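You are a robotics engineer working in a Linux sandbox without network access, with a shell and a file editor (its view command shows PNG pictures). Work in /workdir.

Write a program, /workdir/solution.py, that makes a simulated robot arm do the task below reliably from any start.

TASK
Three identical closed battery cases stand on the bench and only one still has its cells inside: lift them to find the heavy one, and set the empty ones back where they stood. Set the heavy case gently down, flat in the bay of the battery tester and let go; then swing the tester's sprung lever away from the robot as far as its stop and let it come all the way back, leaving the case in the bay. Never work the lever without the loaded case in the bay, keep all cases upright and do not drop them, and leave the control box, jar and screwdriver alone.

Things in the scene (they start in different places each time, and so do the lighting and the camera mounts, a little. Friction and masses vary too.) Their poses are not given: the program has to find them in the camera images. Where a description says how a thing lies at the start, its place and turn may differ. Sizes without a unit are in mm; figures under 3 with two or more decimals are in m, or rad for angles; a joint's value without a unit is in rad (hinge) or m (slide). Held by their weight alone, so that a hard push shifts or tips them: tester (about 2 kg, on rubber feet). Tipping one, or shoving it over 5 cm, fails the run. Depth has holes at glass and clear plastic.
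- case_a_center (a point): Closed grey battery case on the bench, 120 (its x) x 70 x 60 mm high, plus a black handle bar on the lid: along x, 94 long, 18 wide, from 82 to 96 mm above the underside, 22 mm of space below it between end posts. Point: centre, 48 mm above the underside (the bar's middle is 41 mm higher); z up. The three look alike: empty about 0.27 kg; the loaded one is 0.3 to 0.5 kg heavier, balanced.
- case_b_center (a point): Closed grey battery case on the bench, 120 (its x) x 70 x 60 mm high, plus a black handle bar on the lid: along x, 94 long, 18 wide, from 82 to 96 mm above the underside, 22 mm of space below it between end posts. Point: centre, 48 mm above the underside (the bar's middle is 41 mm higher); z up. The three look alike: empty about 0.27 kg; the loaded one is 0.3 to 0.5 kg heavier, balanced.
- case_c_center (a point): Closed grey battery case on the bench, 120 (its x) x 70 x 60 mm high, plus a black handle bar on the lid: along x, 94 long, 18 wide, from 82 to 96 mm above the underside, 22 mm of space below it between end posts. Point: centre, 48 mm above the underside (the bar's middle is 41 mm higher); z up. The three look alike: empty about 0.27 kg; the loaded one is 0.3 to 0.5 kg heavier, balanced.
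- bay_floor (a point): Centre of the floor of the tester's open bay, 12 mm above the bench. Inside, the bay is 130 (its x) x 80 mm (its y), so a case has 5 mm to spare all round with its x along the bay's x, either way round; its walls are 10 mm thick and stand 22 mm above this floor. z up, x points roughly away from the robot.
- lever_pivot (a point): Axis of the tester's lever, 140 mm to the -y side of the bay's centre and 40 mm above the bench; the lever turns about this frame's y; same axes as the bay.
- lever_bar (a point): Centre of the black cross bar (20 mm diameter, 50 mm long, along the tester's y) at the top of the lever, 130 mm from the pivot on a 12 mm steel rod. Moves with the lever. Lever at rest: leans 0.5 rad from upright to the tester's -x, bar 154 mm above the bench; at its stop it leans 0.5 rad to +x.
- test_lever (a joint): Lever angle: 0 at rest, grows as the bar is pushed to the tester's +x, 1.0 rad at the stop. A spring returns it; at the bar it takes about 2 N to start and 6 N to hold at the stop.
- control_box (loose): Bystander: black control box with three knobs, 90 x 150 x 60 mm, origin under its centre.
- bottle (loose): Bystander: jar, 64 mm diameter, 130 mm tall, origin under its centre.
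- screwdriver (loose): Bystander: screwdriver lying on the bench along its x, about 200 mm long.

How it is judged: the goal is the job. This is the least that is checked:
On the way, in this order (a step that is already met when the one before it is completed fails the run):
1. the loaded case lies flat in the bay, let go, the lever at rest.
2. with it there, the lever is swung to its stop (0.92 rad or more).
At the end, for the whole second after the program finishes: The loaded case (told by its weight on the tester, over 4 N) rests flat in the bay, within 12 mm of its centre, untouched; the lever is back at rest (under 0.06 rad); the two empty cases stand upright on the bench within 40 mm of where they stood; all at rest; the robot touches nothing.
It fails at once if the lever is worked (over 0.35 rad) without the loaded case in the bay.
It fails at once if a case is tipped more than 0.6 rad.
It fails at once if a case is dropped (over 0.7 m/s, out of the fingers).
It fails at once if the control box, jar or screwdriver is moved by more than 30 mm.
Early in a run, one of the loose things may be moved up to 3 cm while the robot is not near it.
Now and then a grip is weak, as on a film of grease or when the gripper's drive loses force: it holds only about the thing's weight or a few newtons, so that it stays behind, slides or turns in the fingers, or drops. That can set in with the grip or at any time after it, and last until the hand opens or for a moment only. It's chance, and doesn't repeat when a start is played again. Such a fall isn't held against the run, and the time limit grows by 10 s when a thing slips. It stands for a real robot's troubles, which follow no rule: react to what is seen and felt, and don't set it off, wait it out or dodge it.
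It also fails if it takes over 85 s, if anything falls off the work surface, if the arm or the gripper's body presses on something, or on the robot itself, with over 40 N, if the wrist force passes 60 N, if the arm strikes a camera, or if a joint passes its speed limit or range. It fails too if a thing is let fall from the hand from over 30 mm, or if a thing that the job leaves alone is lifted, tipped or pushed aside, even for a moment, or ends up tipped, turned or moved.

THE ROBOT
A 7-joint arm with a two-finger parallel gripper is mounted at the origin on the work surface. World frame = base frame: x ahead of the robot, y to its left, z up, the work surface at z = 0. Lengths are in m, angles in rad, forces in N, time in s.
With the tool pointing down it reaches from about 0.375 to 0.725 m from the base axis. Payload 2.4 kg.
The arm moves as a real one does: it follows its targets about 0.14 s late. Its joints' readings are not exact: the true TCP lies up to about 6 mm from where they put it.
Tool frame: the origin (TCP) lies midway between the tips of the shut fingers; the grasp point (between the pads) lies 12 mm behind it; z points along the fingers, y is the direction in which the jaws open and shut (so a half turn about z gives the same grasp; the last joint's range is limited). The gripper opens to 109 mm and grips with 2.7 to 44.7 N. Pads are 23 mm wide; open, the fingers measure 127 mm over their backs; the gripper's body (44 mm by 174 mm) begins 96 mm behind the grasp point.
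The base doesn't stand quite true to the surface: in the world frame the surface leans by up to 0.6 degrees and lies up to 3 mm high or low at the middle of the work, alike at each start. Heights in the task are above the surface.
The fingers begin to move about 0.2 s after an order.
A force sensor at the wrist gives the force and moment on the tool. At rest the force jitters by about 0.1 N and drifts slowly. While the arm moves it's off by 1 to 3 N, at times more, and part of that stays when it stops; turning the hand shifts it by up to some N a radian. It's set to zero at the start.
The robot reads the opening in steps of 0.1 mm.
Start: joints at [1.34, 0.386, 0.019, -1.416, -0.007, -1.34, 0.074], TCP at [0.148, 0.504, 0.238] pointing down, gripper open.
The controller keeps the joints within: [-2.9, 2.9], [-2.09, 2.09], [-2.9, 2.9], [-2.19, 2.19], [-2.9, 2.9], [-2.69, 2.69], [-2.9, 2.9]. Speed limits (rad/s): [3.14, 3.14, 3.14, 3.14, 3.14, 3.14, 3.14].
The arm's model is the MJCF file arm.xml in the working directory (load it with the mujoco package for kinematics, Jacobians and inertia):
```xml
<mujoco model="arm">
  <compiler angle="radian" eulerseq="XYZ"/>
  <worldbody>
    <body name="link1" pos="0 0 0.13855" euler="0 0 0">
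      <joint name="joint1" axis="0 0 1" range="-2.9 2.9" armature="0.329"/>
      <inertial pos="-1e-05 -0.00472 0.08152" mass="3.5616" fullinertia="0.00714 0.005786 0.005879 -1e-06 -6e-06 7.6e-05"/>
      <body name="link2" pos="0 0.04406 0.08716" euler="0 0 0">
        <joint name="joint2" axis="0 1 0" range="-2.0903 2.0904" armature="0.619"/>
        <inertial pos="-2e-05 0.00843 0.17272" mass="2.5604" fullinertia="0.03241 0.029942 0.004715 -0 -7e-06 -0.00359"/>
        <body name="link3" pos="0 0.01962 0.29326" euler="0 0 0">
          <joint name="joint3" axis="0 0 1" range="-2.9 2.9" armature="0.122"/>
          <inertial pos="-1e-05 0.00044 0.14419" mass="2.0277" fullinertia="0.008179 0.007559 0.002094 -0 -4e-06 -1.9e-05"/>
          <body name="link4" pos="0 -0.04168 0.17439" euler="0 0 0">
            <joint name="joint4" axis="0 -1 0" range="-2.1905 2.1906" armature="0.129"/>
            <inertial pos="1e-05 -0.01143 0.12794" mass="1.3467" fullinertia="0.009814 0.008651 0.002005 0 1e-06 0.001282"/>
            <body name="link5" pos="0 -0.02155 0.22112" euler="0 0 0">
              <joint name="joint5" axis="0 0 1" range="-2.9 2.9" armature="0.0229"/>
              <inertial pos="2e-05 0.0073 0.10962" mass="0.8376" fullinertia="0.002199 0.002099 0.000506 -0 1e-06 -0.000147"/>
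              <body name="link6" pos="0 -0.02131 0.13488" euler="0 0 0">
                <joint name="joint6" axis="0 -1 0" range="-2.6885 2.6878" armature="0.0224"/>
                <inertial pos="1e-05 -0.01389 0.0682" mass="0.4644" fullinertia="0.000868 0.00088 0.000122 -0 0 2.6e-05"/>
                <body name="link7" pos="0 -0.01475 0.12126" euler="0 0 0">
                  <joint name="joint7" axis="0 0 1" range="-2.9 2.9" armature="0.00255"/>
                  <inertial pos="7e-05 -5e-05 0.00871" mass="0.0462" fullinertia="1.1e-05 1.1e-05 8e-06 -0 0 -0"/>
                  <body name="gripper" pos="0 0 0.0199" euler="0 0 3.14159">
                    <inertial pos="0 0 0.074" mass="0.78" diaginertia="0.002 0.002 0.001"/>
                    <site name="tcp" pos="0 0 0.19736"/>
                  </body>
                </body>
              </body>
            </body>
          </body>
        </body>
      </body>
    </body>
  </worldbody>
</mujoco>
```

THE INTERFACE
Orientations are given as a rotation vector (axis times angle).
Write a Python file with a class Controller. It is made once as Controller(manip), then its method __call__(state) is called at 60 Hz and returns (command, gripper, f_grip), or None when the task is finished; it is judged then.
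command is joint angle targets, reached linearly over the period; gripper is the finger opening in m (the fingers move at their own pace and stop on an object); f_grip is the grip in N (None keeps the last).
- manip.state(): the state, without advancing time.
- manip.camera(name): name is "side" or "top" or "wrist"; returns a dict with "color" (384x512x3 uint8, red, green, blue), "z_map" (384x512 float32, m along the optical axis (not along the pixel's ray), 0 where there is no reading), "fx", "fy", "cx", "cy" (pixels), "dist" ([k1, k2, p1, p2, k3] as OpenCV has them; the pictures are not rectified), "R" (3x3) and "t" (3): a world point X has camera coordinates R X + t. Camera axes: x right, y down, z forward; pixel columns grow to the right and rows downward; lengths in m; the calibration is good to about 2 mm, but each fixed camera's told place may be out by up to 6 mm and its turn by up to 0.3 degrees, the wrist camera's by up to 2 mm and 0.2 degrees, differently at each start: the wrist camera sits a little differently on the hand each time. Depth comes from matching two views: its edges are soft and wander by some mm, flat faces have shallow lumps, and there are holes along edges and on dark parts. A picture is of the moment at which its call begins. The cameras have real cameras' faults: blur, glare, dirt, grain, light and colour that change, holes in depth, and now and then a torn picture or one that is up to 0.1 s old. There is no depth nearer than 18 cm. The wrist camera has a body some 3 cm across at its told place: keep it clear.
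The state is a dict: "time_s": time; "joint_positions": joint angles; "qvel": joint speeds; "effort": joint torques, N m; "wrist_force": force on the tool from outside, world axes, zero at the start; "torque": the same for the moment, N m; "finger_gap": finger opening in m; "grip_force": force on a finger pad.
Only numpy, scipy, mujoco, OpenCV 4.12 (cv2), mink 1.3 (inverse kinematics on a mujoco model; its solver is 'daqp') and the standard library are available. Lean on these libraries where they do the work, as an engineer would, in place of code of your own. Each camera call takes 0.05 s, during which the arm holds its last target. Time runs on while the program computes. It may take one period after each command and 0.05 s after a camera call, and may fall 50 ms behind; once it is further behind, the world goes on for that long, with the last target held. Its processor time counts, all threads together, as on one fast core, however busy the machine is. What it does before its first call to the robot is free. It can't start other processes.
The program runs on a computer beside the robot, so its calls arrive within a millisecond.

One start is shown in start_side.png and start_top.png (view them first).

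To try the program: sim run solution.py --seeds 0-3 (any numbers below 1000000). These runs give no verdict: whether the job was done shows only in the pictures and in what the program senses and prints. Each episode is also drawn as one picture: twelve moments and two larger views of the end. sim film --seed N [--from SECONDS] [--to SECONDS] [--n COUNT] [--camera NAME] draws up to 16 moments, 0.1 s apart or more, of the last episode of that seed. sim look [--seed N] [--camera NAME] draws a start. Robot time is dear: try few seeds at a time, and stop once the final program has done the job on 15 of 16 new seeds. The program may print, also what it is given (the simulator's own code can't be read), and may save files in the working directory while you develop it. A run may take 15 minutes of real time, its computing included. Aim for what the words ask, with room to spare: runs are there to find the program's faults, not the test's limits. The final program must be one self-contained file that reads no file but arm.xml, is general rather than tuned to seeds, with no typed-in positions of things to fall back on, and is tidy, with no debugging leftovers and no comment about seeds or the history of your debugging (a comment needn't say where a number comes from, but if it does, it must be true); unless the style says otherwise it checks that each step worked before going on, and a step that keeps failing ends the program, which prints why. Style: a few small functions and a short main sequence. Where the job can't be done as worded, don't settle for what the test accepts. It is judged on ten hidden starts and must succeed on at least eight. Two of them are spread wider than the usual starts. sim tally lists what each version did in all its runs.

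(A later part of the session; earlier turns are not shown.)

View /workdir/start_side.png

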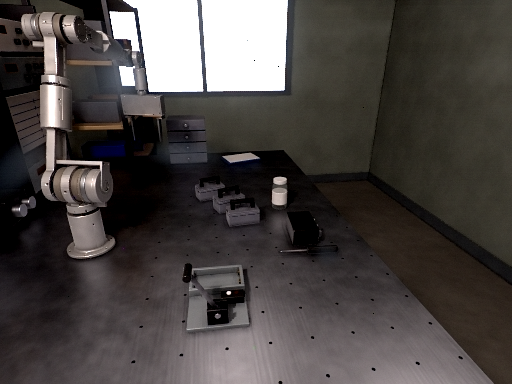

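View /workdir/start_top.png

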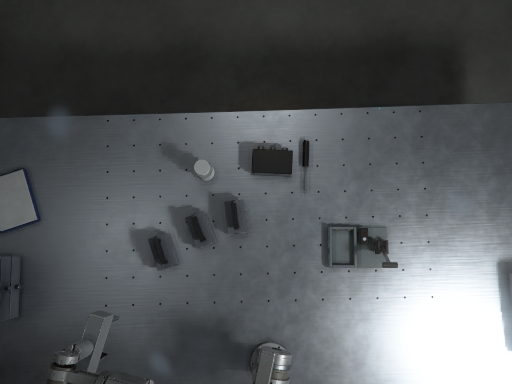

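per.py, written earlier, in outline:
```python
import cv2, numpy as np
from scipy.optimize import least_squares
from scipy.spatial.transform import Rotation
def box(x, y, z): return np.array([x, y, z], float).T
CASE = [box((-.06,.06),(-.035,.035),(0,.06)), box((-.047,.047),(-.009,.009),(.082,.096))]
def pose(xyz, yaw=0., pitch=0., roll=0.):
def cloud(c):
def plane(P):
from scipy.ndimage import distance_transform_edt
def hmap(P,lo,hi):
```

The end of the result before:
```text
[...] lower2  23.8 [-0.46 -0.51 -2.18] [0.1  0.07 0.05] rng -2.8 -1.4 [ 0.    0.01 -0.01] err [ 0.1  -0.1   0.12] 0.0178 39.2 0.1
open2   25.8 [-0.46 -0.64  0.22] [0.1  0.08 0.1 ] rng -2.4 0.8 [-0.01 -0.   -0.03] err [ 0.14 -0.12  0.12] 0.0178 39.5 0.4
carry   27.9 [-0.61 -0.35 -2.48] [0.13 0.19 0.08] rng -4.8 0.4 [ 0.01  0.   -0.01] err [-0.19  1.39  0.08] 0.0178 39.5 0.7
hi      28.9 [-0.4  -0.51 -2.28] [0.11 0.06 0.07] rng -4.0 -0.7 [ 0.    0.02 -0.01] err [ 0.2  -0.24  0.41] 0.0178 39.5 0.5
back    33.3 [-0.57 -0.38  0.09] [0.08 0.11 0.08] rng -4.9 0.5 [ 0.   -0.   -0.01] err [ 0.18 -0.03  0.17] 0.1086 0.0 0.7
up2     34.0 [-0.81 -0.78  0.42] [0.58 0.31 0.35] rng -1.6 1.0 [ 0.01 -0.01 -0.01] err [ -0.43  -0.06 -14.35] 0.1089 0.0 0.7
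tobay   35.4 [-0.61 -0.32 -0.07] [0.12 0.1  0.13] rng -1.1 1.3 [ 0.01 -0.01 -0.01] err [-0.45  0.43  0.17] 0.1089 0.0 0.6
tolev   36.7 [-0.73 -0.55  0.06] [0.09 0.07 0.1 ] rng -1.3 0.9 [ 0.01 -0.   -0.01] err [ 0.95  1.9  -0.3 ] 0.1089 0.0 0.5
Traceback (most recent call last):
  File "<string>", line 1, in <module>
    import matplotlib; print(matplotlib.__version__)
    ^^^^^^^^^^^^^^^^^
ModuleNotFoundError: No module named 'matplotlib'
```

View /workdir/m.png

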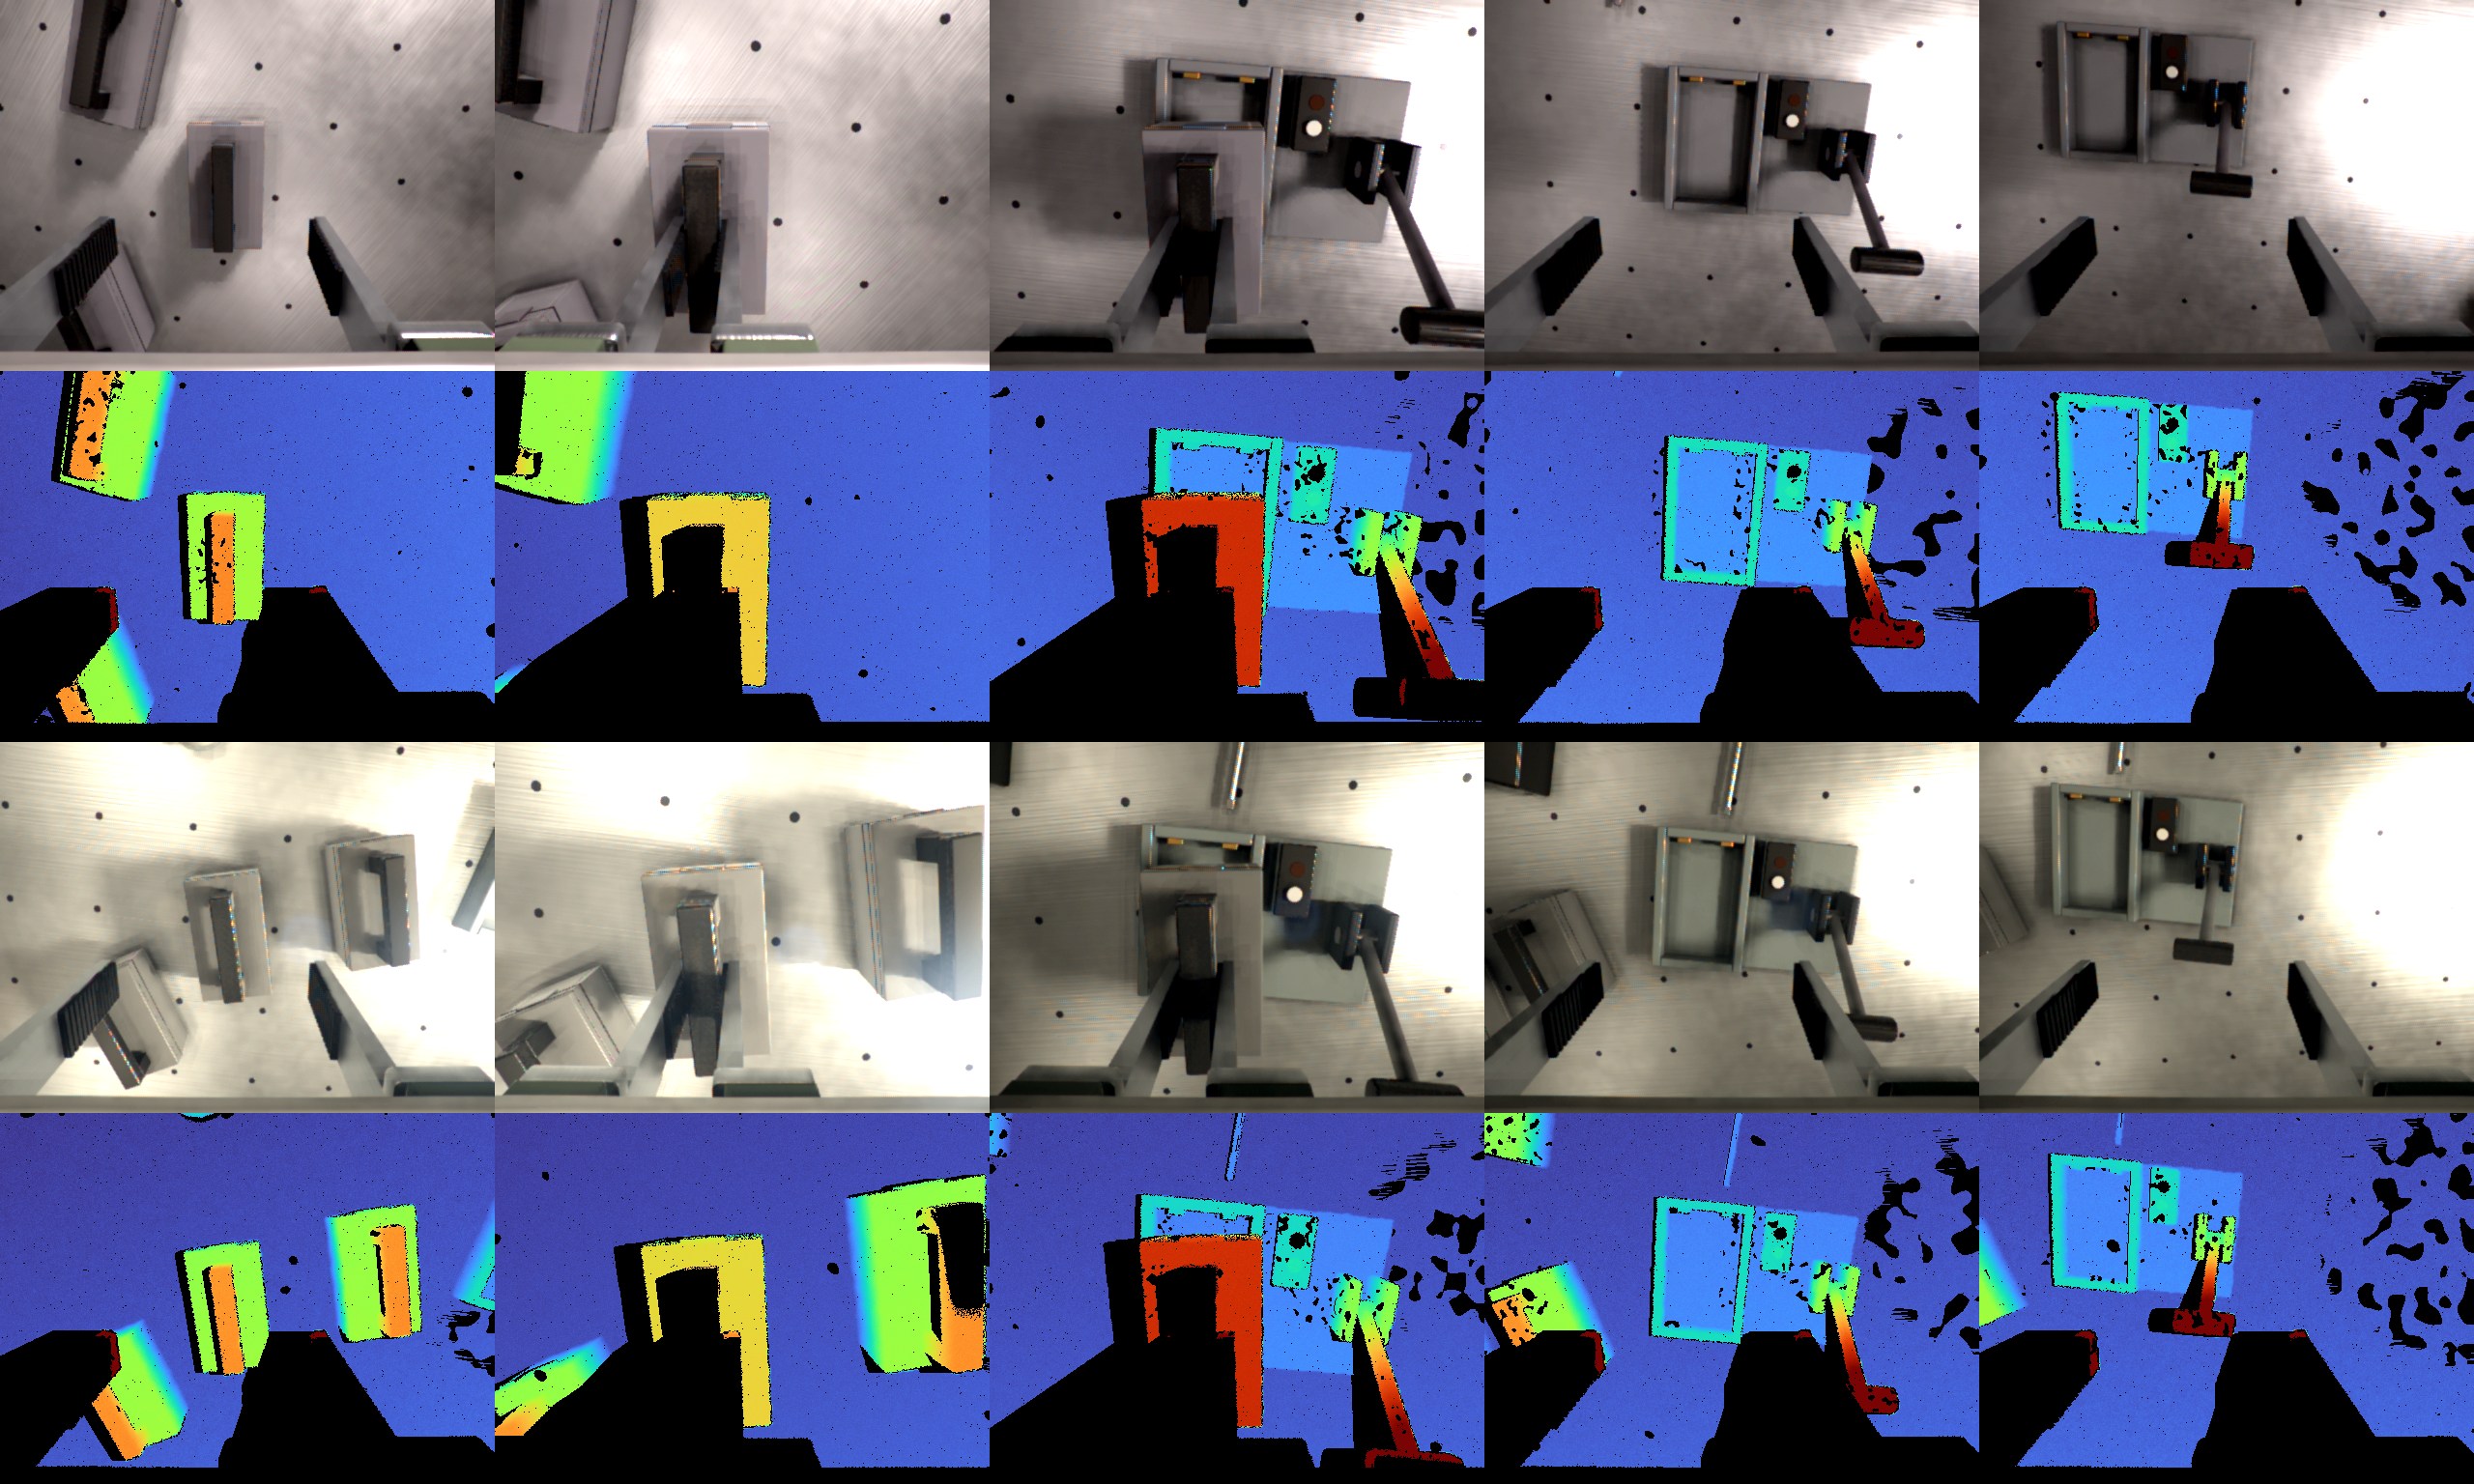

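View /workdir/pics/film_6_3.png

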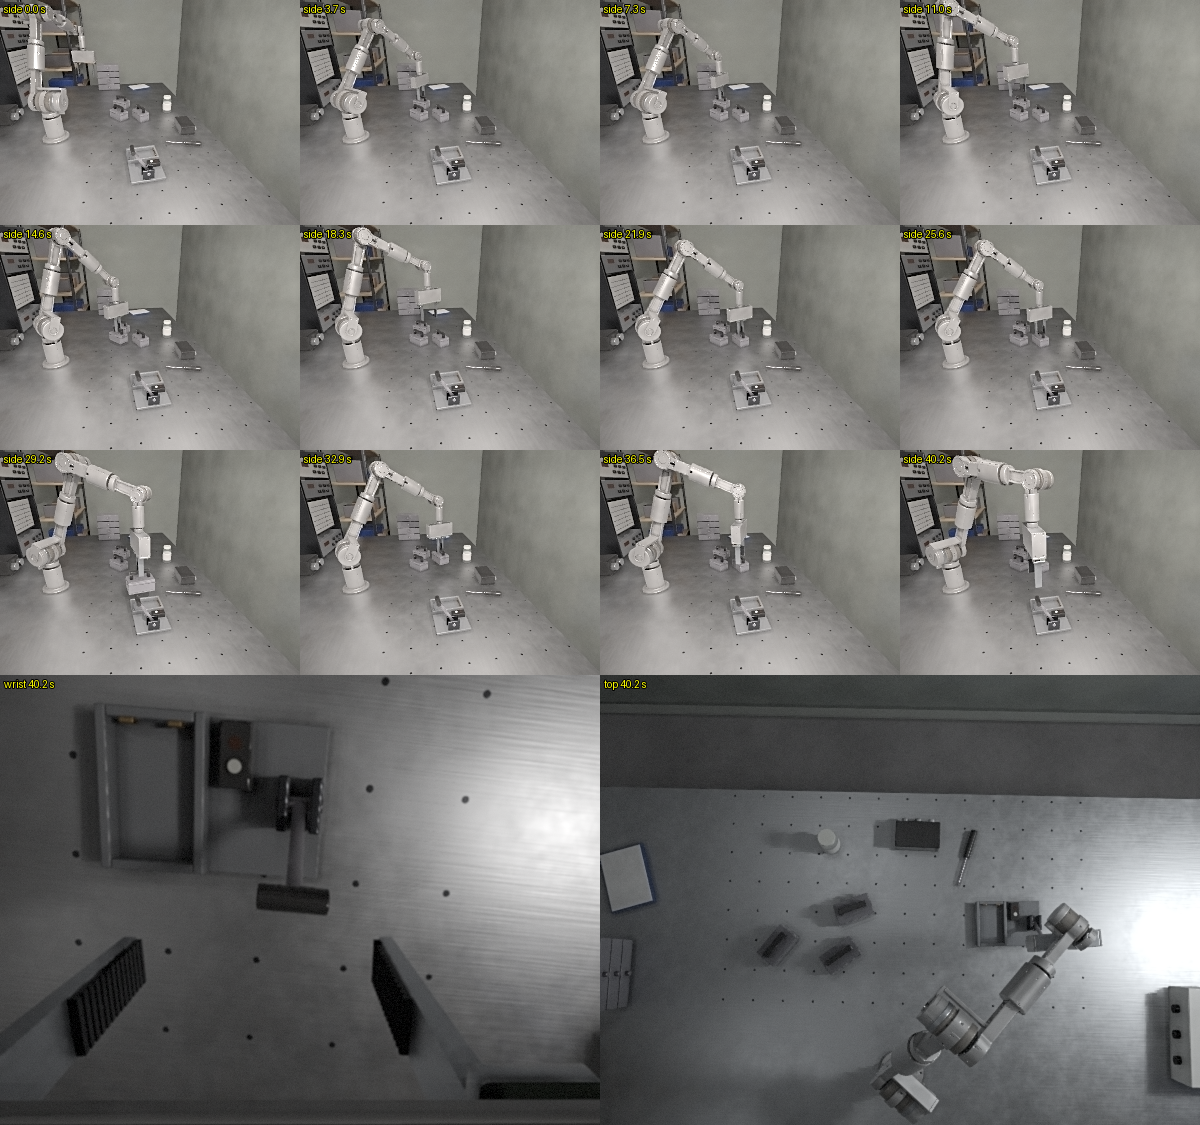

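```bash
cd /workdir; cat > t3.py <<'E'
from per import *
import pickle,glob,time
np.set_printoptions(precision=4,suppress=True)
def sdf(p,model):
    d=[]
    for l,h in model:
        o=np.maximum(l-p,p-h);d.append(np.linalg.norm(o.clip(0),axis=1)+o.max(1).clip(None,0))
    return np.min(d,0)
def loc(P,T): return (P-T[:3,3])@T[:3,:3]
def fit(P,model,T):
    for gate in(.015,.006,.004):
        p=loc(P,T);p=p[abs(sdf(p,model))<gate];p=p[::len(p)//3000+1]
        x=least_squares(lambda x:sdf(loc(p,pose(x[:3],*x[3:])),model),np.zeros(6),loss='soft_l1',f_scale=.002,x_scale=[1,1,1,20,20,20],max_nfev=15).x
        T=T@pose(x[:3],*x[3:])
    return T
G=[(.4625,-.2875,.02),(.6025,-.1675,-.12)];ims=[]
for f,g in zip(sorted(glob.glob('data/e1*')),G):
    log,pics=pickle.load(open(f,'rb'));A=[]
    for c in pics:
        if c['name']=='wrist' and c['tag'] in('bay','lev'):
            P=cloud(c);co=plane(P);h=P[:,2]-P[:,:2]@co[:2]-co[2]
            T=fit(P[h>.02],TESTER,pose((g[0],g[1],co@[g[0],g[1],1]),g[2]));print(T[:3,3],Rotation.from_matrix(T[:3,:3]).as_euler('ZYX'),co)
            A.append(loc(P,T))
    p=np.vstack(A);H=np.full((240,300),-1.);ij=np.floor((np.array([.12,.08])-p[:,:2])*1000).astype(int);k=((ij>=0)&(ij<H.shape)).all(1)
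    np.maximum.at(H,tuple(ij[k].T),p[k,2]);im=cv2.applyColorMap((H/.08*255).clip(0,255).astype(np.uint8),cv2.COLORMAP_TURBO);im[H<-.5]=0
    im=cv2.resize(im,None,fx=3,fy=3,interpolation=0);im[::60]=255;im[:,::60]=255;ims.append(im)
    b=p[(p[:,2]>.145)&(p[:,1]<-.1)&(p[:,2]<.175)&(p[:,1]>-.2)];print('bar',np.percentile(b,[1,50,99],axis=0))
    for n,(l,h) in dict(floor=box((-.05,.05),(-.03,.03),(-1,1)),plate=box((-.06,-.03),(-.11,-.06),(-1,.1)),bx=box((.02,.06),(-.085,-.065),(-1,1)),bench=box((-.05,.05),(.06,.08),(-1,1))).items():
        print(n,np.median(p[((p>l)&(p<h)).all(1),2]))
cv2.imwrite('m.png',np.hstack(ims))
E
python t3.py
```

View /workdir/m.png

```text
[ 0.4893 -0.2851 -0.004 ] [0.0438 0.0154 0.0076] [-0.0157  0.0033  0.0045]
[ 0.4893 -0.2853 -0.004 ] [0.0426 0.0167 0.0068] [-0.0154  0.0033  0.0043]
[ 0.4883 -0.2842 -0.0033] [0.0424 0.0135 0.0073] [-0.0139  0.0056  0.005 ]
bar [[-0.0703 -0.1641  0.1465]
 [-0.0587 -0.1366  0.1622]
 [-0.0516 -0.1139  0.1649]]
floor 0.012169499516321805
plate 0.01233150039860052
bx 0.034743167166968576
bench -0.0003097855355363332
[ 0.6113 -0.1553 -0.0066] [-0.1538  0.0152 -0.0052] [-0.0157 -0.0025  0.0024]
[ 0.6116 -0.1555 -0.0066] [-0.1491  0.0148 -0.0043] [-0.0157 -0.0025  0.0025]
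[ 0.6107 -0.1543 -0.0066] [-0.1567  0.0147 -0.0018] [-0.0148 -0.0001  0.0024]
bar [[-0.07   -0.1647  0.1456]
 [-0.0575 -0.1442  0.1618]
 [-0.0512 -0.1169  0.1646]]
floor 0.012163395568945218
plate 0.012201296074034654
bx 0.03454418431939757
bench -0.0001903779497137124
```

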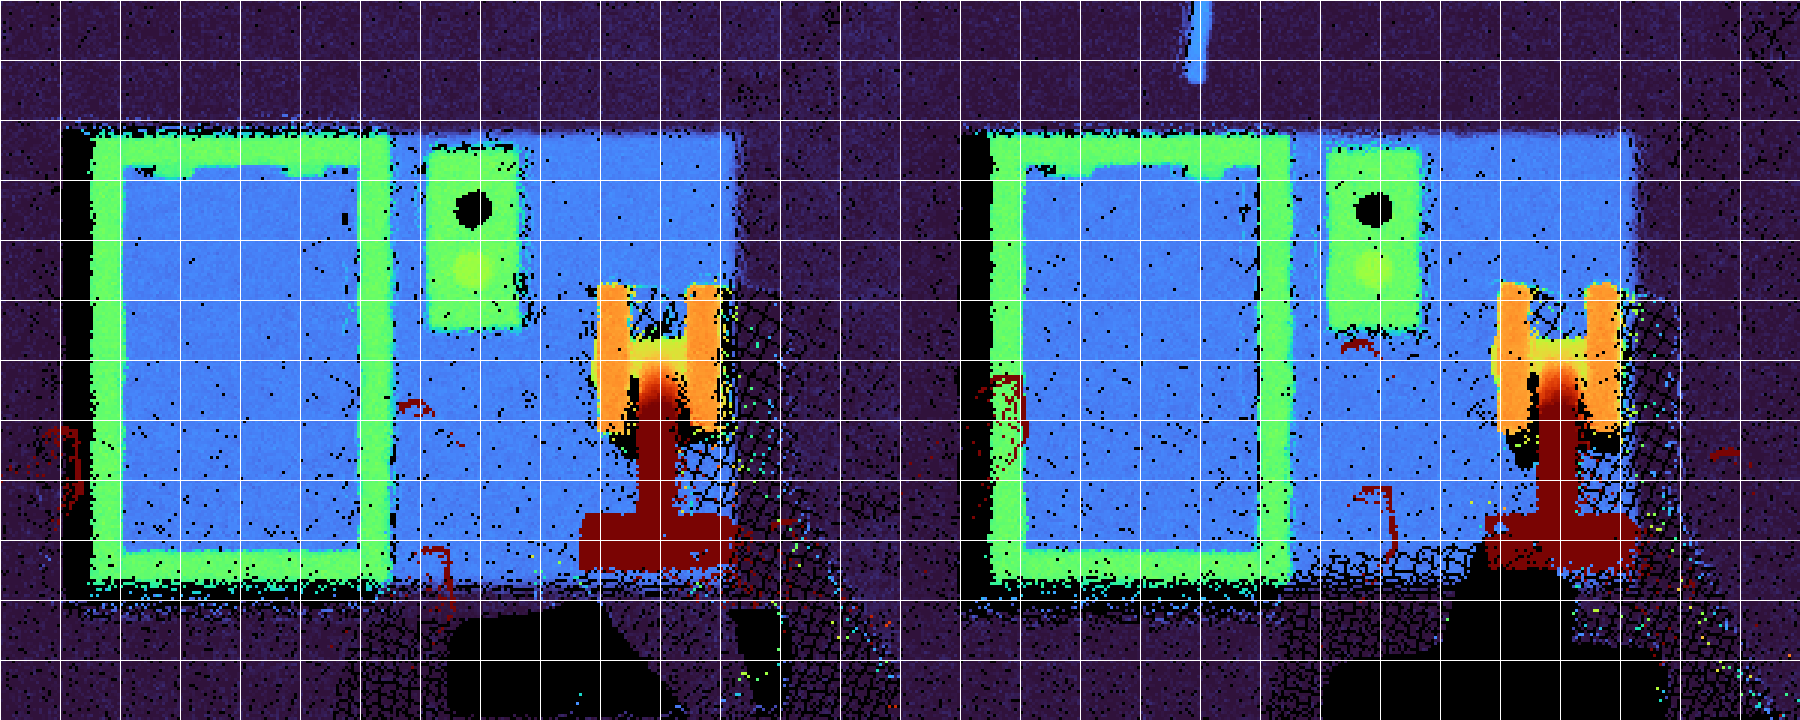

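```bash
cd /workdir; cat > solution.py <<'E'
"""Find the loaded battery case by weighing, seat it in the tester's bay and work the lever.

The top camera finds things roughly and the wrist camera exactly, by fitting box models to
depth. Poses are 4x4 matrices. The origin of a case is the centre of its underside, that of
the tester is on the bench under the bay's centre, and the "hand" is the TCP frame with z up.
Each step is a generator that yields once per control period.
"""
import cv2
import mink
import mujoco
import numpy as np
from scipy.ndimage import distance_transform_edt
from scipy.optimize import least_squares
from scipy.spatial.transform import Rotation

DT = 1 / 60
TRIES = 5

# Shapes as boxes (x, y and z range in mm), and the heights at which their outlines are matched.
CASE = np.array([[(-60, 60), (-35, 35), (0, 60)],          # body
                 [(-47, 47), (-9, 9), (82, 96)]]) / 1000   # handle bar
TESTER = np.array([[(-75, 75), (-165, 50), (0, 12)],       # base plate
                   [(-75, 75), (40, 50), (0, 34)],         # bay walls
                   [(-75, 75), (-50, -40), (0, 34)],
                   [(65, 75), (-50, 50), (0, 34)],
                   [(-75, -65), (-50, 50), (0, 34)],
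                   [(10, 70), (-92, -62), (0, 34)],        # lamp box
                   [(-25, 25), (-130, -120), (0, 60)],     # lever bearings
                   [(-25, 25), (-160, -150), (0, 60)],
                   [(-71, -53), (-165, -115), (145, 163)]]) / 1000   # lever bar at rest
CASE_CUTS, TESTER_CUTS = (0.045, 0.078), (0.022, 0.12)
BAY_FLOOR, LID = 0.012, 0.060
PIVOT, LEVER_LENGTH, LEVER_LEAN = np.array([0, -0.14, 0.04]), 0.13, 0.5

CELL = 0.005                                   # height map over the arm's reach
MAP_CORNER, MAP_SHAPE = np.array([0.1, -0.8]), (160, 320)

LOOK_HEIGHT = 0.20                             # empty hand; clears the jar and the lever
GRASP_HEIGHT = 0.072                           # fingertips above a case's underside
WEIGH_LIFT = 0.02
CARRY_HEIGHTS = (0.055, 0.12, 0.15)            # underside: over the bay's walls, cases, jar
FAST, CARRY, SLOW, CREEP = 0.35, 0.22, 0.025, 0.01   # m/s
JOINT_SPEED = 1.6
OPEN, FORK = 0.06, 0.022                       # finger openings: round a handle, round the rod
GRIP_FORCE = 35.0
EMPTY_WEIGHT, LOADED_WEIGHT = (1.7, 3.8), (4.6, 9.5)   # N


class Failure(Exception):
    """The job can't go on."""


class Retry(Exception):
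    """This attempt at moving a case went wrong; let go and start it again."""


# ---------------------------------------------------------------- geometry

def pose(x=0.0, y=0.0, z=0.0, yaw=0.0, pitch=0.0, roll=0.0):
    frame = np.eye(4)
    frame[:3, :3] = Rotation.from_euler("ZYX", [yaw, pitch, roll]).as_matrix()
    frame[:3, 3] = x, y, z
    return frame


def coords(frame):
    """The inverse of pose()."""
    return np.r_[frame[:3, 3], Rotation.from_matrix(frame[:3, :3]).as_euler("ZYX")]


def local(points, frame):
    return (points - frame[:3, 3]) @ frame[:3, :3]


def raised(frame, dz):
    return pose(z=dz) @ frame


def rests_at(frame, goal):
    x, y, z, yaw, pitch, roll = coords(np.linalg.inv(goal) @ frame)
    return np.hypot(x, y) < 0.01 and abs(z) < 0.004 and np.hypot(pitch, roll) < 0.06


def box_distance(points, boxes):
    """Signed distance from each point to the union of the boxes."""
    out = np.maximum(boxes[:, None, :, 0] - points, points - boxes[:, None, :, 1])
    return (np.linalg.norm(out.clip(min=0), axis=2) + out.max(2).clip(max=0)).min(0)


def cells(xy):
    index = np.floor((xy - MAP_CORNER) / CELL).astype(int).clip(0, np.subtract(MAP_SHAPE, 1))
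    return index[..., 0], index[..., 1]


def cell_centres():
    return MAP_CORNER + (np.moveaxis(np.indices(MAP_SHAPE), 0, -1) + 0.5) * CELL


# ---------------------------------------------------------------- perception

def fit_plane(points, level, bands):
    """Fit z = a x + b y + c to the points within ever narrower bands of z = level."""
    design, plane = np.c_[points[:, :2], np.ones(len(points))], np.array([0, 0, level])
    for band in bands:
        near = np.abs(points[:, 2] - design @ plane) < band
        if near.sum() > 20:
            plane = np.linalg.lstsq(design[near], points[near, 2], rcond=None)[0]
    return plane


class View:
    """One depth picture: world points, their heights above the bench, and a height map."""

    def __init__(self, shot):
        row, col = np.nonzero(shot["z_map"])
        matrix = np.array([[shot["fx"], 0, shot["cx"]], [0, shot["fy"], shot["cy"]], [0, 0, 1]])
        rays = cv2.undistortPoints(np.c_[col, row].astype(np.float32)[:, None], matrix,
                                   np.asarray(shot["dist"]))[:, 0]
        points = np.c_[rays, np.ones(len(rays))] * shot["z_map"][row, col, None]
        points = (points - shot["t"]) @ shot["R"]
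        self.points = points[(np.hypot(*points[:, :2].T) < 0.9) & (points[:, 0] > MAP_CORNER[0])]
        self.bench = fit_plane(self.points[::10], 0.0, (0.025, 0.012, 0.008, 0.005))
        self.heights = self.points[:, 2] - self.points[:, :2] @ self.bench[:2] - self.bench[2]

    def height_map(self, ceiling):
        """The highest point under the ceiling in each cell; NaN where nothing is seen."""
        keep = self.heights < ceiling
        grid = np.full(MAP_SHAPE, -np.inf, np.float32)
        np.maximum.at(grid, cells(self.points[keep, :2]), self.heights[keep].astype(np.float32))
        return np.where(np.isinf(grid), np.nan, grid)

    def on_bench(self, x, y, yaw):
        return pose(x, y, self.bench @ [x, y, 1], yaw)


def match_outline(grid, boxes, cuts, yaws):
    """Score (yaw, cell) by how well the map's slices at the cuts match the model's; 1 is best."""
    size = int(np.linalg.norm(np.abs(boxes[:, :2]).max(2), axis=1).max() / CELL) + 4
    offsets = np.moveaxis(np.mgrid[-size:size + 1, -size:size + 1], 0, -1) * CELL
    scores = np.zeros((len(yaws), *grid.shape), np.float32)
    for cut in cuts:
        seen = np.nan_to_num(np.sign(grid - cut)).astype(np.float32)
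        tall = boxes[boxes[:, 2, 1] > cut, None, None, :2]
        for score, yaw in zip(scores, yaws):
            xy = offsets @ pose(yaw=yaw)[:2, :2]
            out = np.maximum(tall[..., 0] - xy, xy - tall[..., 1]).max(3).min(0)
            inside, around = out < 0, (out > 0.003) & (out < 0.018)
            kernel = inside / inside.sum() - around / around.sum()
            score += cv2.filter2D(seen, -1, kernel, borderType=cv2.BORDER_CONSTANT)
    return scores / (2 * len(cuts))


def best_match(scores, yaws):
    turn, i, j = np.unravel_index(scores.argmax(), scores.shape)
    return *cell_centres()[i, j], yaws[turn], scores.max()


def search_near(view, ceiling, boxes, cuts, guess):
    x, y, _, yaw, _, _ = coords(guess)
    yaws = yaw + np.linspace(-0.7, 0.7, 15)
    scores = match_outline(view.height_map(ceiling), boxes, cuts, yaws)
    scores[:, np.linalg.norm(cell_centres() - (x, y), axis=2) > 0.07] = -1
    return view.on_bench(*best_match(scores, yaws)[:3])


def fit_boxes(points, boxes, frame):
    """Refine a pose so that the points lie on the boxes; None if they don't."""
    points = points[box_distance(local(points, frame), boxes) < 0.03]
    points = points[::len(points) // 3000 + 1]
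    for gate in (0.012, 0.006, 0.004):
        near = local(points, frame)
        near = near[np.abs(box_distance(near, boxes)) < gate]
        if len(near) < 500:
            return None
        step = least_squares(lambda v: box_distance(local(near, pose(*v)), boxes), np.zeros(6),
                             loss="soft_l1", f_scale=0.002, x_scale=[1, 1, 1, 20, 20, 20],
                             max_nfev=10).x
        frame = frame @ pose(*step)
    misses = np.abs(box_distance(local(points, frame), boxes))
    return frame if (misses < 0.003).sum() > 0.8 * (misses < 0.012).sum() else None


def fit_case(view, guess):
    """Pose of the case over the guess, whatever its height and tilt: lid first, then outline."""
    points = view.points[view.heights > 0.042]
    lid = local(points, guess)
    lid = lid[(np.abs(lid[:, :2]) < (0.06, 0.035)).all(1)]
    if len(lid) < 500:
        return None
    a, b, c = fit_plane(lid, np.median(lid[:, 2]), (0.016, 0.012, 0.008, 0.005, 0.003))
    lid_frame = guess @ pose(z=c, pitch=-np.arctan(a), roll=np.arctan(b))
    return fit_boxes(points, CASE, lid_frame @ pose(z=-LID))


def find_case(view, guess):
    return fit_case(view, search_near(view, 0.15, CASE, CASE_CUTS, guess))


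def find_tester(view, guess):
    """Matches only the low parts, so it also works with a case held over the bay."""
    rough = search_near(view, 0.07, TESTER, TESTER_CUTS[:1], guess)
    return fit_boxes(view.points[(view.heights > 0.022) & (view.heights < 0.065)], TESTER, rough)


def find_all(view):
    """Rough poses of the tester and the three cases, nearest case to the tester first."""
    grid = view.height_map(0.2)
    yaws = np.linspace(-0.9, 0.9, 31)
    *place, score = best_match(match_outline(grid, TESTER, TESTER_CUTS, yaws), yaws)
    if score < 0.4:
        return None
    tester, cases = view.on_bench(*place), []
    yaws = np.linspace(0, np.pi, 24, endpoint=False)
    scores = match_outline(grid, CASE, CASE_CUTS, yaws)
    for _ in range(3):
        x, y, yaw, score = best_match(scores, yaws)
        if score < 0.45:
            return None
        scores[:, np.linalg.norm(cell_centres() - (x, y), axis=2) < 0.07] = -1
        easy = np.arctan2(y, x) / 2      # of the two ways round, the one that spares the wrist
        cases.append(view.on_bench(x, y, yaw - np.pi * np.round((yaw - easy) / np.pi)))
    return tester, sorted(cases, key=lambda case: np.linalg.norm((case - tester)[:2, 3]))


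def find_lever_angle(view, tester):
    x, y, z = (local(view.points, tester) - PIVOT).T
    bar = (np.abs(y) < 0.03) & (np.abs(np.hypot(x, z) - LEVER_LENGTH) < 0.013) & (z > 0.09)
    return LEVER_LEAN + np.arcsin(np.median(x[bar]) / LEVER_LENGTH) if bar.sum() > 50 else None


# ---------------------------------------------------------------- planning

def plan_carry(terrain, start, goal):
    """The lowest carrying height with a free route, and that route's via point (x, y, yaw)."""
    start, goal = coords(start)[[0, 1, 3]], coords(goal)[[0, 1, 3]]
    own = (cell_centres() - start[:2]) @ pose(yaw=start[2])[:2, :2]
    terrain = np.where((np.abs(own) < (0.078, 0.053)).all(2), 0, np.nan_to_num(terrain))
    terrain = cv2.medianBlur(terrain.astype(np.float32), 3)
    span = np.linspace(-0.24, 0.24, 17)
    vias = np.array([(*((start + goal)[:2] / 2 + (dx, dy)), yaw) for dx in span for dy in span
                     for yaw in np.linspace(start[2], goal[2], 3)])
    vias = vias[np.abs(np.hypot(*vias[:, :2].T) - 0.54) < 0.17]
    along = np.linspace(0, 1, 20)[:, None, None]
    paths = np.r_[start + along * (vias - start), vias + along * (goal - vias)]
    outline = (np.linspace(-0.06, 0.06, 7)[:, None] + [-0.035j, 0, 0.035j]).ravel()
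    swept = paths[..., :1] + 1j * paths[..., 1:2] + np.exp(1j * paths[..., 2:]) * outline
    length = np.abs(np.diff(swept, axis=0)).max(2).sum(0)
    for height in CARRY_HEIGHTS:
        room = distance_transform_edt(terrain < height - 0.01) * CELL
        room = room[cells(np.stack([swept.real, swept.imag], -1))].min(2)
        cost = np.where(room.min(0) > 0.018, length - 20 * room.clip(max=0.045).mean(0), np.inf)
        if np.isfinite(cost.min()):
            return height, vias[cost.argmin()]
    raise Failure("no free route to the bay")


def lever_arc(tester, first, last):
    """Hand poses that keep the fingers' edges against the near side of the lever's bar."""
    leans = np.linspace(first, last, 20) - LEVER_LEAN
    bars = PIVOT + LEVER_LENGTH * np.c_[np.sin(leans), 0 * leans, np.cos(leans)]
    return [tester @ pose(*(bar - (0.0215, 0, 0.015))) for bar in bars]


# ---------------------------------------------------------------- motion

class Arm:
    """Cartesian moves, fingers and wrist force."""

    FLIP = pose(roll=np.pi)

    def __init__(self):
        model = mujoco.MjModel.from_xml_path("arm.xml")
        self.config = mink.Configuration(model)
        self.reach = mink.FrameTask("tcp", "site", position_cost=1.0, orientation_cost=0.5)
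        self.posture = mink.PostureTask(model, cost=[0, 0, 0.01, 0, 0.01, 0, 0])
        self.posture.set_target(np.zeros(7))
        self.limits = [mink.ConfigurationLimit(model)]
        self.state = self.target = None
        self.opening, self.holding = OPEN, False

    def hand(self, joints=None):
        self.config.update(self.state["joint_positions"] if joints is None else joints)
        return self.config.get_transform_frame_to_world("tcp", "site").as_matrix() @ self.FLIP

    def solve(self, hand, joints):
        self.config.update(joints)
        self.reach.set_target(mink.SE3.from_matrix(hand @ self.FLIP))
        for _ in range(3):
            speeds = mink.solve_ik(self.config, [self.reach, self.posture], 1.0, "daqp",
                                   damping=1e-4, limits=self.limits)
            self.config.integrate_inplace(speeds, 1.0)
        if np.linalg.norm(self.reach.compute_error(self.config)) > 0.004:
            raise Failure(f"{hand[:3, 3].round(3)} is out of reach")
        return self.config.q

    def tick(self):
        yield
        if self.holding and self.state["finger_gap"] < 0.012:
            raise Retry("the case slipped out of the fingers")

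    def wait(self, seconds, until=lambda: False):
        for _ in range(round(seconds / DT)):
            if until():
                break
            yield from self.tick()

    def settle(self):
        yield from self.wait(0.15)
        yield from self.wait(0.5, until=lambda: np.abs(self.state["qvel"]).max() < 0.015)

    def force(self):
        """Mean wrist force over a quarter of a second."""
        readings = []
        for _ in range(15):
            yield from self.tick()
            readings.append(self.state["wrist_force"])
        return np.mean(readings, axis=0)

    def fingers(self, opening):
        self.opening, self.holding = opening, False
        yield from self.wait(0.3)
        yield from self.wait(1.0, until=lambda: self.state["grip_force"] > 0.8 * GRIP_FORCE
                             or abs(self.state["finger_gap"] - opening) < 0.004)

    def timed_path(self, hands, speed):
        """Joint waypoints along straight lines through the poses, and their times at full speed."""
        joints, times, here = [self.target], [0.0], coords(self.hand(self.target))
        for there in map(coords, hands):
            length = max(np.linalg.norm((there - here)[:3]), np.linalg.norm((there - here)[3:]) / 5)
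            count = int(length / 0.012) + 1
            for point in np.linspace(here, there, count + 1)[1:]:
                joints.append(self.solve(pose(*point), joints[-1]))
                turn = np.abs(joints[-1] - joints[-2]).max()
                times.append(times[-1] + max(length / count / speed, turn / JOINT_SPEED))
            here = there
        return np.array(joints), times

    def move(self, hands, speed, until=lambda: False):
        """Move through the poses and come to rest; True if `until` ended the move early."""
        joints, times = self.timed_path(hands, speed)
        ramp, clock, rate = 0.1 + 1.1 * speed, 0.0, 0.0
        while clock < times[-1] and not until():
            rate = min(1, rate + DT / ramp, np.sqrt(2 * (times[-1] - clock) / ramp))
            clock += rate * DT
            self.target = np.array([np.interp(clock, times, column) for column in joints.T])
            yield from self.tick()
        stopped = clock < times[-1]
        if stopped:                      # the target runs ahead of the arm: take it back
            for self.target in np.linspace(self.target, self.state["joint_positions"], 6):
                yield from self.tick()
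        yield from self.settle()
        return stopped

    def pushed(self, limit):
        """A test for the wrist force having changed by more than the limit from now."""
        before = self.state["wrist_force"]
        return lambda: np.linalg.norm(self.state["wrist_force"] - before) > limit


# ---------------------------------------------------------------- the job

class Controller:
    def __init__(self, manip):
        cv2.setNumThreads(1)
        self.manip, self.arm = manip, Arm()
        self.terrain = np.full(MAP_SHAPE, np.nan, np.float32)
        self.tester = None
        self.grip = pose(z=GRASP_HEIGHT)     # the hand in the frame of the held case
        self.steps = self.job()

    def __call__(self, state):
        self.arm.state = state
        if self.arm.target is None:
            self.arm.target = np.array(state["joint_positions"])
        try:
            next(self.steps)
        except StopIteration:
            return None
        except Failure as failure:
            print("Giving up:", failure)
            return None
        return self.arm.target, self.arm.opening, GRIP_FORCE

    def see(self, what, finder, camera="wrist", error=Failure):
        """Take pictures until the finder has a result, and note the obstacles in that view."""
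        for _ in range(TRIES):
            view = View(self.manip.camera(camera))
            found = finder(view)
            if found is not None:
                if not self.arm.holding:
                    grid = view.height_map(LOOK_HEIGHT - 0.025)
                    self.terrain = np.where(np.isnan(grid), self.terrain, grid)
                return found
            yield from self.arm.wait(0.1)
        raise error(f"can't make out {what}")

    def hover(self, frame):
        """Rise, and go where the wrist camera sees the frame's origin ahead of the fingers."""
        x, y, z, yaw, _, _ = coords(self.arm.hand(self.arm.target))
        if z < LOOK_HEIGHT - 0.01:
            yield from self.arm.move([pose(x, y, LOOK_HEIGHT, yaw)], FAST)
        x, y, _, yaw, _, _ = coords(frame)
        yield from self.arm.move([pose(x, y, LOOK_HEIGHT, yaw) @ pose(x=-0.045)], FAST)

    def look_at_case(self, guess):
        yield from self.hover(guess)
        return (yield from self.see("the case", lambda view: find_case(view, guess)))

    def look_at_tester(self):
        self.tester = yield from self.see("the tester", lambda view: find_tester(view, self.tester))

    def bay(self):
        return self.tester @ pose(z=BAY_FLOOR)

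    def held_case(self):
        """Where the held case should be, going by the last look at it."""
        return self.arm.hand() @ np.linalg.inv(self.grip)

    def look_at_grip(self):
        case = yield from self.see("the held case", lambda view: fit_case(view, self.held_case()),
                                   error=Retry)
        self.grip = np.linalg.inv(case) @ self.arm.hand()

    def lift(self, case):
        """Grasp the handle, lift the case a little and return its weight."""
        arm = self.arm
        self.grip = pose(z=GRASP_HEIGHT)
        yield from arm.move([case @ raised(self.grip, 0.04)], FAST)
        if (yield from arm.move([case @ self.grip], 0.08, until=arm.pushed(6))):
            raise Retry("the fingers met something on the way to the handle")
        tare = yield from arm.force()
        yield from arm.fingers(0.0)
        arm.holding = True
        yield from arm.move([raised(case @ self.grip, WEIGH_LIFT)], 0.05)
        weight = (tare - (yield from arm.force()))[2]
        yield from self.look_at_grip()
        if abs(self.grip[2, 3] - GRASP_HEIGHT) > 0.005 or arm.state["grip_force"] < GRIP_FORCE / 2:
            raise Retry("the grip is weak")
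        if not any(low < weight < high for low, high in (EMPTY_WEIGHT, LOADED_WEIGHT)):
            raise Retry(f"{weight:.1f} N is the weight of neither kind of case")
        return weight

    def lower_onto(self, goal):
        """Lower the held case until it is borne; True if it then rests at the goal."""
        arm = self.arm
        hanging = (yield from arm.force())[2]

        def borne():
            return arm.state["wrist_force"][2] > max(hanging + 2.5, hanging / 4)

        if not (yield from arm.move([raised(goal, 0.004) @ self.grip], SLOW, until=borne)):
            yield from arm.move([raised(goal, -0.004) @ self.grip], CREEP, until=borne)
        yield from self.look_at_grip()
        return rests_at(self.held_case(), goal)

    def carry_to_bay(self):
        """Carry the held case as low as the things in the way allow, to just above the bay."""
        start, bench = self.held_case(), self.tester[2, 3]
        height, via = plan_carry(self.terrain, start, self.tester)
        route = [coords(start)[[0, 1, 3]], via, coords(self.tester)[[0, 1, 3]]]
        stops = [pose(x, y, bench + height, yaw) for x, y, yaw in route]
        if height > CARRY_HEIGHTS[0]:
            stops.append(raised(self.tester, CARRY_HEIGHTS[0]))
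        for stop in stops:
            if (yield from self.arm.move([stop @ self.grip], CARRY, until=self.arm.pushed(12))):
                raise Failure("the carried case struck something")

    def seat_in_bay(self):
        for _ in range(3):
            yield from self.look_at_tester()
            yield from self.look_at_grip()
            above = raised(self.tester, CARRY_HEIGHTS[0])
            yield from self.arm.move([above @ self.grip], 0.08)
            if (yield from self.lower_onto(self.bay())):
                return
            print("The case did not go into the bay; lining it up again")
            yield from self.arm.move([above @ self.grip], 0.08)
        raise Failure("the case does not go into the bay")

    def sort_case(self, guess):
        """Weigh a case and put it in the bay if loaded, else back; True if it was loaded."""
        home = case = yield from self.look_at_case(guess)
        loaded = None
        for _ in range(TRIES):
            try:
                weight = yield from self.lift(case)
                loaded = weight > LOADED_WEIGHT[0]
                print(f"The case weighs {weight:.1f} N:", "loaded" if loaded else "empty")
                if loaded:
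                    yield from self.carry_to_bay()
                    yield from self.seat_in_bay()
                elif not (yield from self.lower_onto(home)):
                    raise Retry("the case is not back on the bench")
            except Retry as trouble:
                print("Trying again:", trouble)
                yield from self.abandon_grip(case)
            guess = self.held_case()
            yield from self.arm.fingers(OPEN)
            case = yield from self.look_at_case(guess)
            if loaded is not None and rests_at(case, self.bay() if loaded else home):
                return loaded
        raise Failure("the case could not be weighed and put in its place")

    def abandon_grip(self, picked_from):
        """If the case is still in the fingers, set it on what is below it."""
        if self.arm.holding and self.arm.state["finger_gap"] > 0.012:
            held = self.held_case()
            near = np.linalg.norm((held - picked_from)[:2, 3]) < 0.02
            try:
                yield from self.lower_onto(picked_from if near else self.bay())
            except Retry as trouble:
                print("While setting it down:", trouble)

    def swing_lever(self):
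        """Push the bar with a finger each side of the rod, feel the stop, and ease it back."""
        arm, tester = self.arm, self.tester
        behind = lever_arc(tester, -0.15, 0)[0]
        arm.opening = FORK
        yield from arm.move([raised(behind, 0.07)], FAST)
        if (yield from arm.move([behind], 0.08, until=arm.pushed(6))):
            raise Failure("the fingers met something behind the lever")
        blocked = yield from arm.move(lever_arc(tester, -0.15, 0.85), 0.06, until=arm.pushed(13))
        spring = yield from arm.force()
        swing = tester[:3, :3] @ (np.cos(LEVER_LEAN), 0, -np.sin(LEVER_LEAN))
        felt = not blocked and (yield from arm.move(
            lever_arc(tester, 0.85, 1.1), CREEP,
            until=lambda: (spring - arm.state["wrist_force"]) @ swing > 2.5))
        travel = local(arm.hand()[:3, 3], tester)[0] + 0.0215
        angle = LEVER_LEAN + np.arcsin(travel / LEVER_LENGTH)
        print(f"The lever went to {angle:.2f} rad;", "stop felt" if felt else "no stop felt")
        yield from arm.move(lever_arc(tester, angle, 0.1), 0.08)
        yield from arm.move(lever_arc(tester, 0.1, -0.15), 0.04)
        yield from arm.move([raised(behind, 0.1)], FAST)
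        return felt and angle > 0.95

    def work_lever(self):
        for _ in range(2):
            reached = yield from self.swing_lever()
            angle = yield from self.see("the lever", lambda v: find_lever_angle(v, self.tester))
            if abs(angle) > 0.06:
                raise Failure(f"the lever stays at {angle:.2f} rad")
            if not rests_at((yield from self.look_at_case(self.bay())), self.bay()):
                raise Failure("the case no longer lies flat in the bay")
            if reached:
                return
        raise Failure("the lever does not reach its stop")

    def job(self):
        self.tester, cases = yield from self.see("the tester and three cases", find_all, "top")
        yield from self.hover(self.tester)
        yield from self.look_at_tester()
        for case in cases:
            if (yield from self.sort_case(case)):
                break
        else:
            raise Failure("none of the cases is loaded")
        yield from self.work_lever()
        print("Done")
E
cat > t4.py <<'E'
from solution import *
import solution as S,pickle,glob,time
cv2.setNumThreads(1)
np.set_printoptions(precision=4,suppress=True,linewidth=200)
bm=S.best_match
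def b2(s,y):
    r=bm(s,y);print('   match',np.array(r));return r
S.best_match=b2
for f in sorted(glob.glob('data/g0*')):
    d=pickle.load(open(f,'rb'))
    for n in('top','top2'):
        t=time.time();r=find_all(View(d[n]));print(r is not None,time.time()-t)
arm=Arm()
for f in sorted(glob.glob('data/e1*')):
    log,pics=pickle.load(open(f,'rb'));T,C=find_all(View(pics[0]))
    S.best_match=bm
    for c in pics:
        if c['name']!='wrist':continue
        t=time.time();v=View(c);h=arm.hand(c['q']);tag=c['tag']
        if tag[:4]=='look': r=find_case(v,h);print(tag,None if r is None else coords(r),round(time.time()-t,2))
        if tag[:4] in('clos','hold','hi','lo'):
            r=fit_case(v,h@pose(z=-.072));print(tag,'grip',None if r is None else coords(np.linalg.inv(r)@h),round(time.time()-t,2))
        if tag in('hi','lo','bay','lev'):
            r=find_tester(v,T);print(tag,'tester',None if r is None else (coords(r),find_lever_angle(v,r)),round(time.time()-t,2))
E
python t4.py
```

```text
   match [ 0.5375 -0.0925 -0.12    0.6966]
   match [0.5575 0.0725 2.3562 0.9276]
   match [0.6125 0.2275 2.3562 0.8927]
   match [0.4175 0.1475 1.309  0.8828]
True 1.110783338546753
   match [ 0.5375 -0.0925 -0.12    0.6904]
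   match [0.5575 0.0725 2.3562 0.8807]
   match [0.4175 0.1475 1.309  0.8686]
   match [0.6125 0.2275 2.2253 0.8584]
True 1.0136878490447998
   match [ 0.4725 -0.2875  0.06    0.7374]
   match [0.3725 0.2075 2.2253 0.9063]
   match [0.5275 0.1675 1.9635 0.8989]
   match [0.4075 0.4125 2.4871 0.862 ]
True 1.0610404014587402
   match [ 0.4725 -0.2875  0.06    0.7281]
   match [0.5325 0.1675 1.8326 0.872 ]
   match [0.4025 0.4125 2.4871 0.8558]
   match [0.3775 0.2025 2.2253 0.8071]
True 1.01347017288208
   match [ 0.5775 -0.1875  0.18    0.7048]
   match [0.5725 0.1425 1.8326 0.9113]
   match [0.4125 0.0675 1.8326 0.8947]
   match [0.7025 0.1425 1.8326 0.8577]
True 0.9634277820587158
   match [ 0.5775 -0.1875  0.18    0.6854]
   match [0.5675 0.1425 1.8326 0.9161]
   match [0.7025 0.1425 1.8326 0.8811]
   match [0.4125 0.0725 1.9635 0.8769]
True 0.9481723308563232
   match [ 0.6075 -0.1675 -0.12    0.5809]
   match [0.5775 0.0125 0.2618 0.9147]
   match [0.5325 0.1525 0.1309 0.8303]
   match [0.4175 0.2475 0.6545 0.7977]
True 1.0406825542449951
   match [ 0.6075 -0.1675 -0.12    0.7115]
   match [0.5775 0.0125 0.2618 0.8858]
   match [0.4175 0.2475 0.6545 0.8342]
   match [0.5275 0.1525 0.1309 0.8298]
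True 1.0076658725738525
   match [ 0.4725 -0.2875  0.06    0.7374]
   match [0.3725 0.2075 2.2253 0.9063]
   match [0.5275 0.1675 1.9635 0.8989]
   match [0.4075 0.4125 2.4871 0.862 ]
look0 [ 0.4003  0.4174 -0.0068 -0.643   0.0022 -0.0161] 0.51
look0 [ 0.4004  0.4172 -0.0068 -0.6505  0.0021 -0.0173] 0.5
close0 grip [ 0.0012  0.0005  0.0725 -0.0015 -0.0026  0.0207] 0.35
hold0 grip [ 0.0012  0.0006  0.0725 -0.0003 -0.0029  0.0164] 0.27
look1 [ 0.3716  0.2092 -0.005  -0.9259  0.0009 -0.0159] 0.52
look1 [ 0.3715  0.2092 -0.005  -0.9266  0.0006 -0.0171] 0.48
close1 grip [ 0.001   0.0003  0.0727  0.0037 -0.0014  0.0172] 0.29
hold1 grip [ 0.001   0.0004  0.0727  0.0059 -0.0011  0.0162] 0.34
look2 [ 0.5246  0.1727 -0.0061 -1.2006 -0.0014 -0.017 ] 0.44
look2 [ 0.5245  0.1728 -0.0062 -1.1902 -0.0002 -0.0175] 0.47
close2 grip [0.0011 0.0007 0.0725 0.0095 0.0005 0.018 ] 0.28
hold2 grip [0.0012 0.0008 0.0726 0.0106 0.0013 0.0153] 0.3
hi grip [0.0014 0.0009 0.0727 0.01   0.0006 0.0146] 0.24
hi tester (array([ 0.4892, -0.2852, -0.005 ,  0.0439, -0.0042,  0.0104]), np.float64(0.06661823839767128)) 0.88
lo grip [0.0015 0.0013 0.0727 0.0027 0.0004 0.0135] 0.28
lo tester (array([ 0.4894, -0.2853, -0.0044,  0.0386,  0.0092,  0.0132]), np.float64(0.08474848794661372)) 1.1
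lo grip [ 0.0016  0.0007  0.0728  0.0058 -0.0003  0.0136] 0.3
lo tester (array([ 0.4891, -0.2853, -0.0043,  0.0412,  0.0093,  0.0132]), np.float64(0.08566196348663269)) 1.05
bay tester (array([ 0.4894, -0.285 , -0.0041,  0.0398,  0.0112,  0.0135]), np.float64(0.0396375498694031)) 0.89
bay tester (array([ 0.4894, -0.2851, -0.004 ,  0.038 ,  0.0124,  0.0126]), np.float64(0.04169472629142551)) 0.91
lev tester (array([ 0.4886, -0.2841, -0.0033,  0.0444,  0.0083,  0.0155]), np.float64(0.037797837127579725)) 0.76
look0 [ 0.4068  0.2441 -0.0068  0.5951  0.0169 -0.0051] 0.41
look0 [ 0.4067  0.2441 -0.0068  0.5985  0.0175 -0.0034] 0.46
close0 grip [ 0.0005  0.0008  0.0725  0.0031 -0.0182  0.0034] 0.34
hold0 grip [ 0.0002  0.0008  0.0925  0.0006 -0.0158  0.0053] 0.33
look1 [ 0.5135  0.1471 -0.0072  0.2495  0.0171 -0.0042] 0.52
look1 [ 0.5137  0.1471 -0.0072  0.249   0.0171 -0.0061] 0.56
close1 grip [ 0.001   0.0003  0.0725 -0.0618 -0.0159  0.0091] 0.34
hold1 grip [ 0.0012  0.0004  0.0725 -0.0567 -0.0188  0.0065] 0.28
look2 [ 0.5645  0.0112 -0.0069  0.306   0.0178 -0.0019] 0.51
look2 [ 0.5647  0.0112 -0.0069  0.316   0.0159 -0.0036] 0.56
close2 grip [ 0.0004  0.0007  0.0724 -0.0249 -0.0166  0.0016] 0.35
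hold2 grip [ 0.0004  0.0013  0.0724 -0.0212 -0.018   0.0025] 0.28
hi grip [ 0.0005  0.0011  0.0726 -0.0119 -0.0177  0.0018] 0.3
hi tester (array([ 0.6113, -0.1553, -0.0079, -0.1507, -0.0103, -0.0009]), np.float64(0.07866393625717316)) 1.16
lo grip [ 0.0005  0.0006  0.0726 -0.0134 -0.0176  0.0006] 0.38
lo tester (array([ 0.6119, -0.1551, -0.0082, -0.151 , -0.0107, -0.001 ]), np.float64(0.11169140642993913)) 1.28
lo grip [ 0.0006  0.0008  0.0727 -0.0159 -0.0177  0.0006] 0.32
lo tester (array([ 0.6119, -0.1551, -0.0081, -0.1512, -0.008 ,  0.0002]), np.float64(0.10948820610699223)) 1.17
bay tester (array([ 0.6114, -0.1551, -0.0066, -0.1548,  0.0111,  0.0034]), np.float64(0.057081278674873115)) 0.9
bay tester (array([ 0.6116, -0.1551, -0.0066, -0.1536,  0.0118,  0.0031]), np.float64(0.057768393330146606)) 0.92
lev tester (array([ 0.6109, -0.1542, -0.0065, -0.1573,  0.0104,  0.006 ]), np.float64(0.034387474658417294)) 0.83
```

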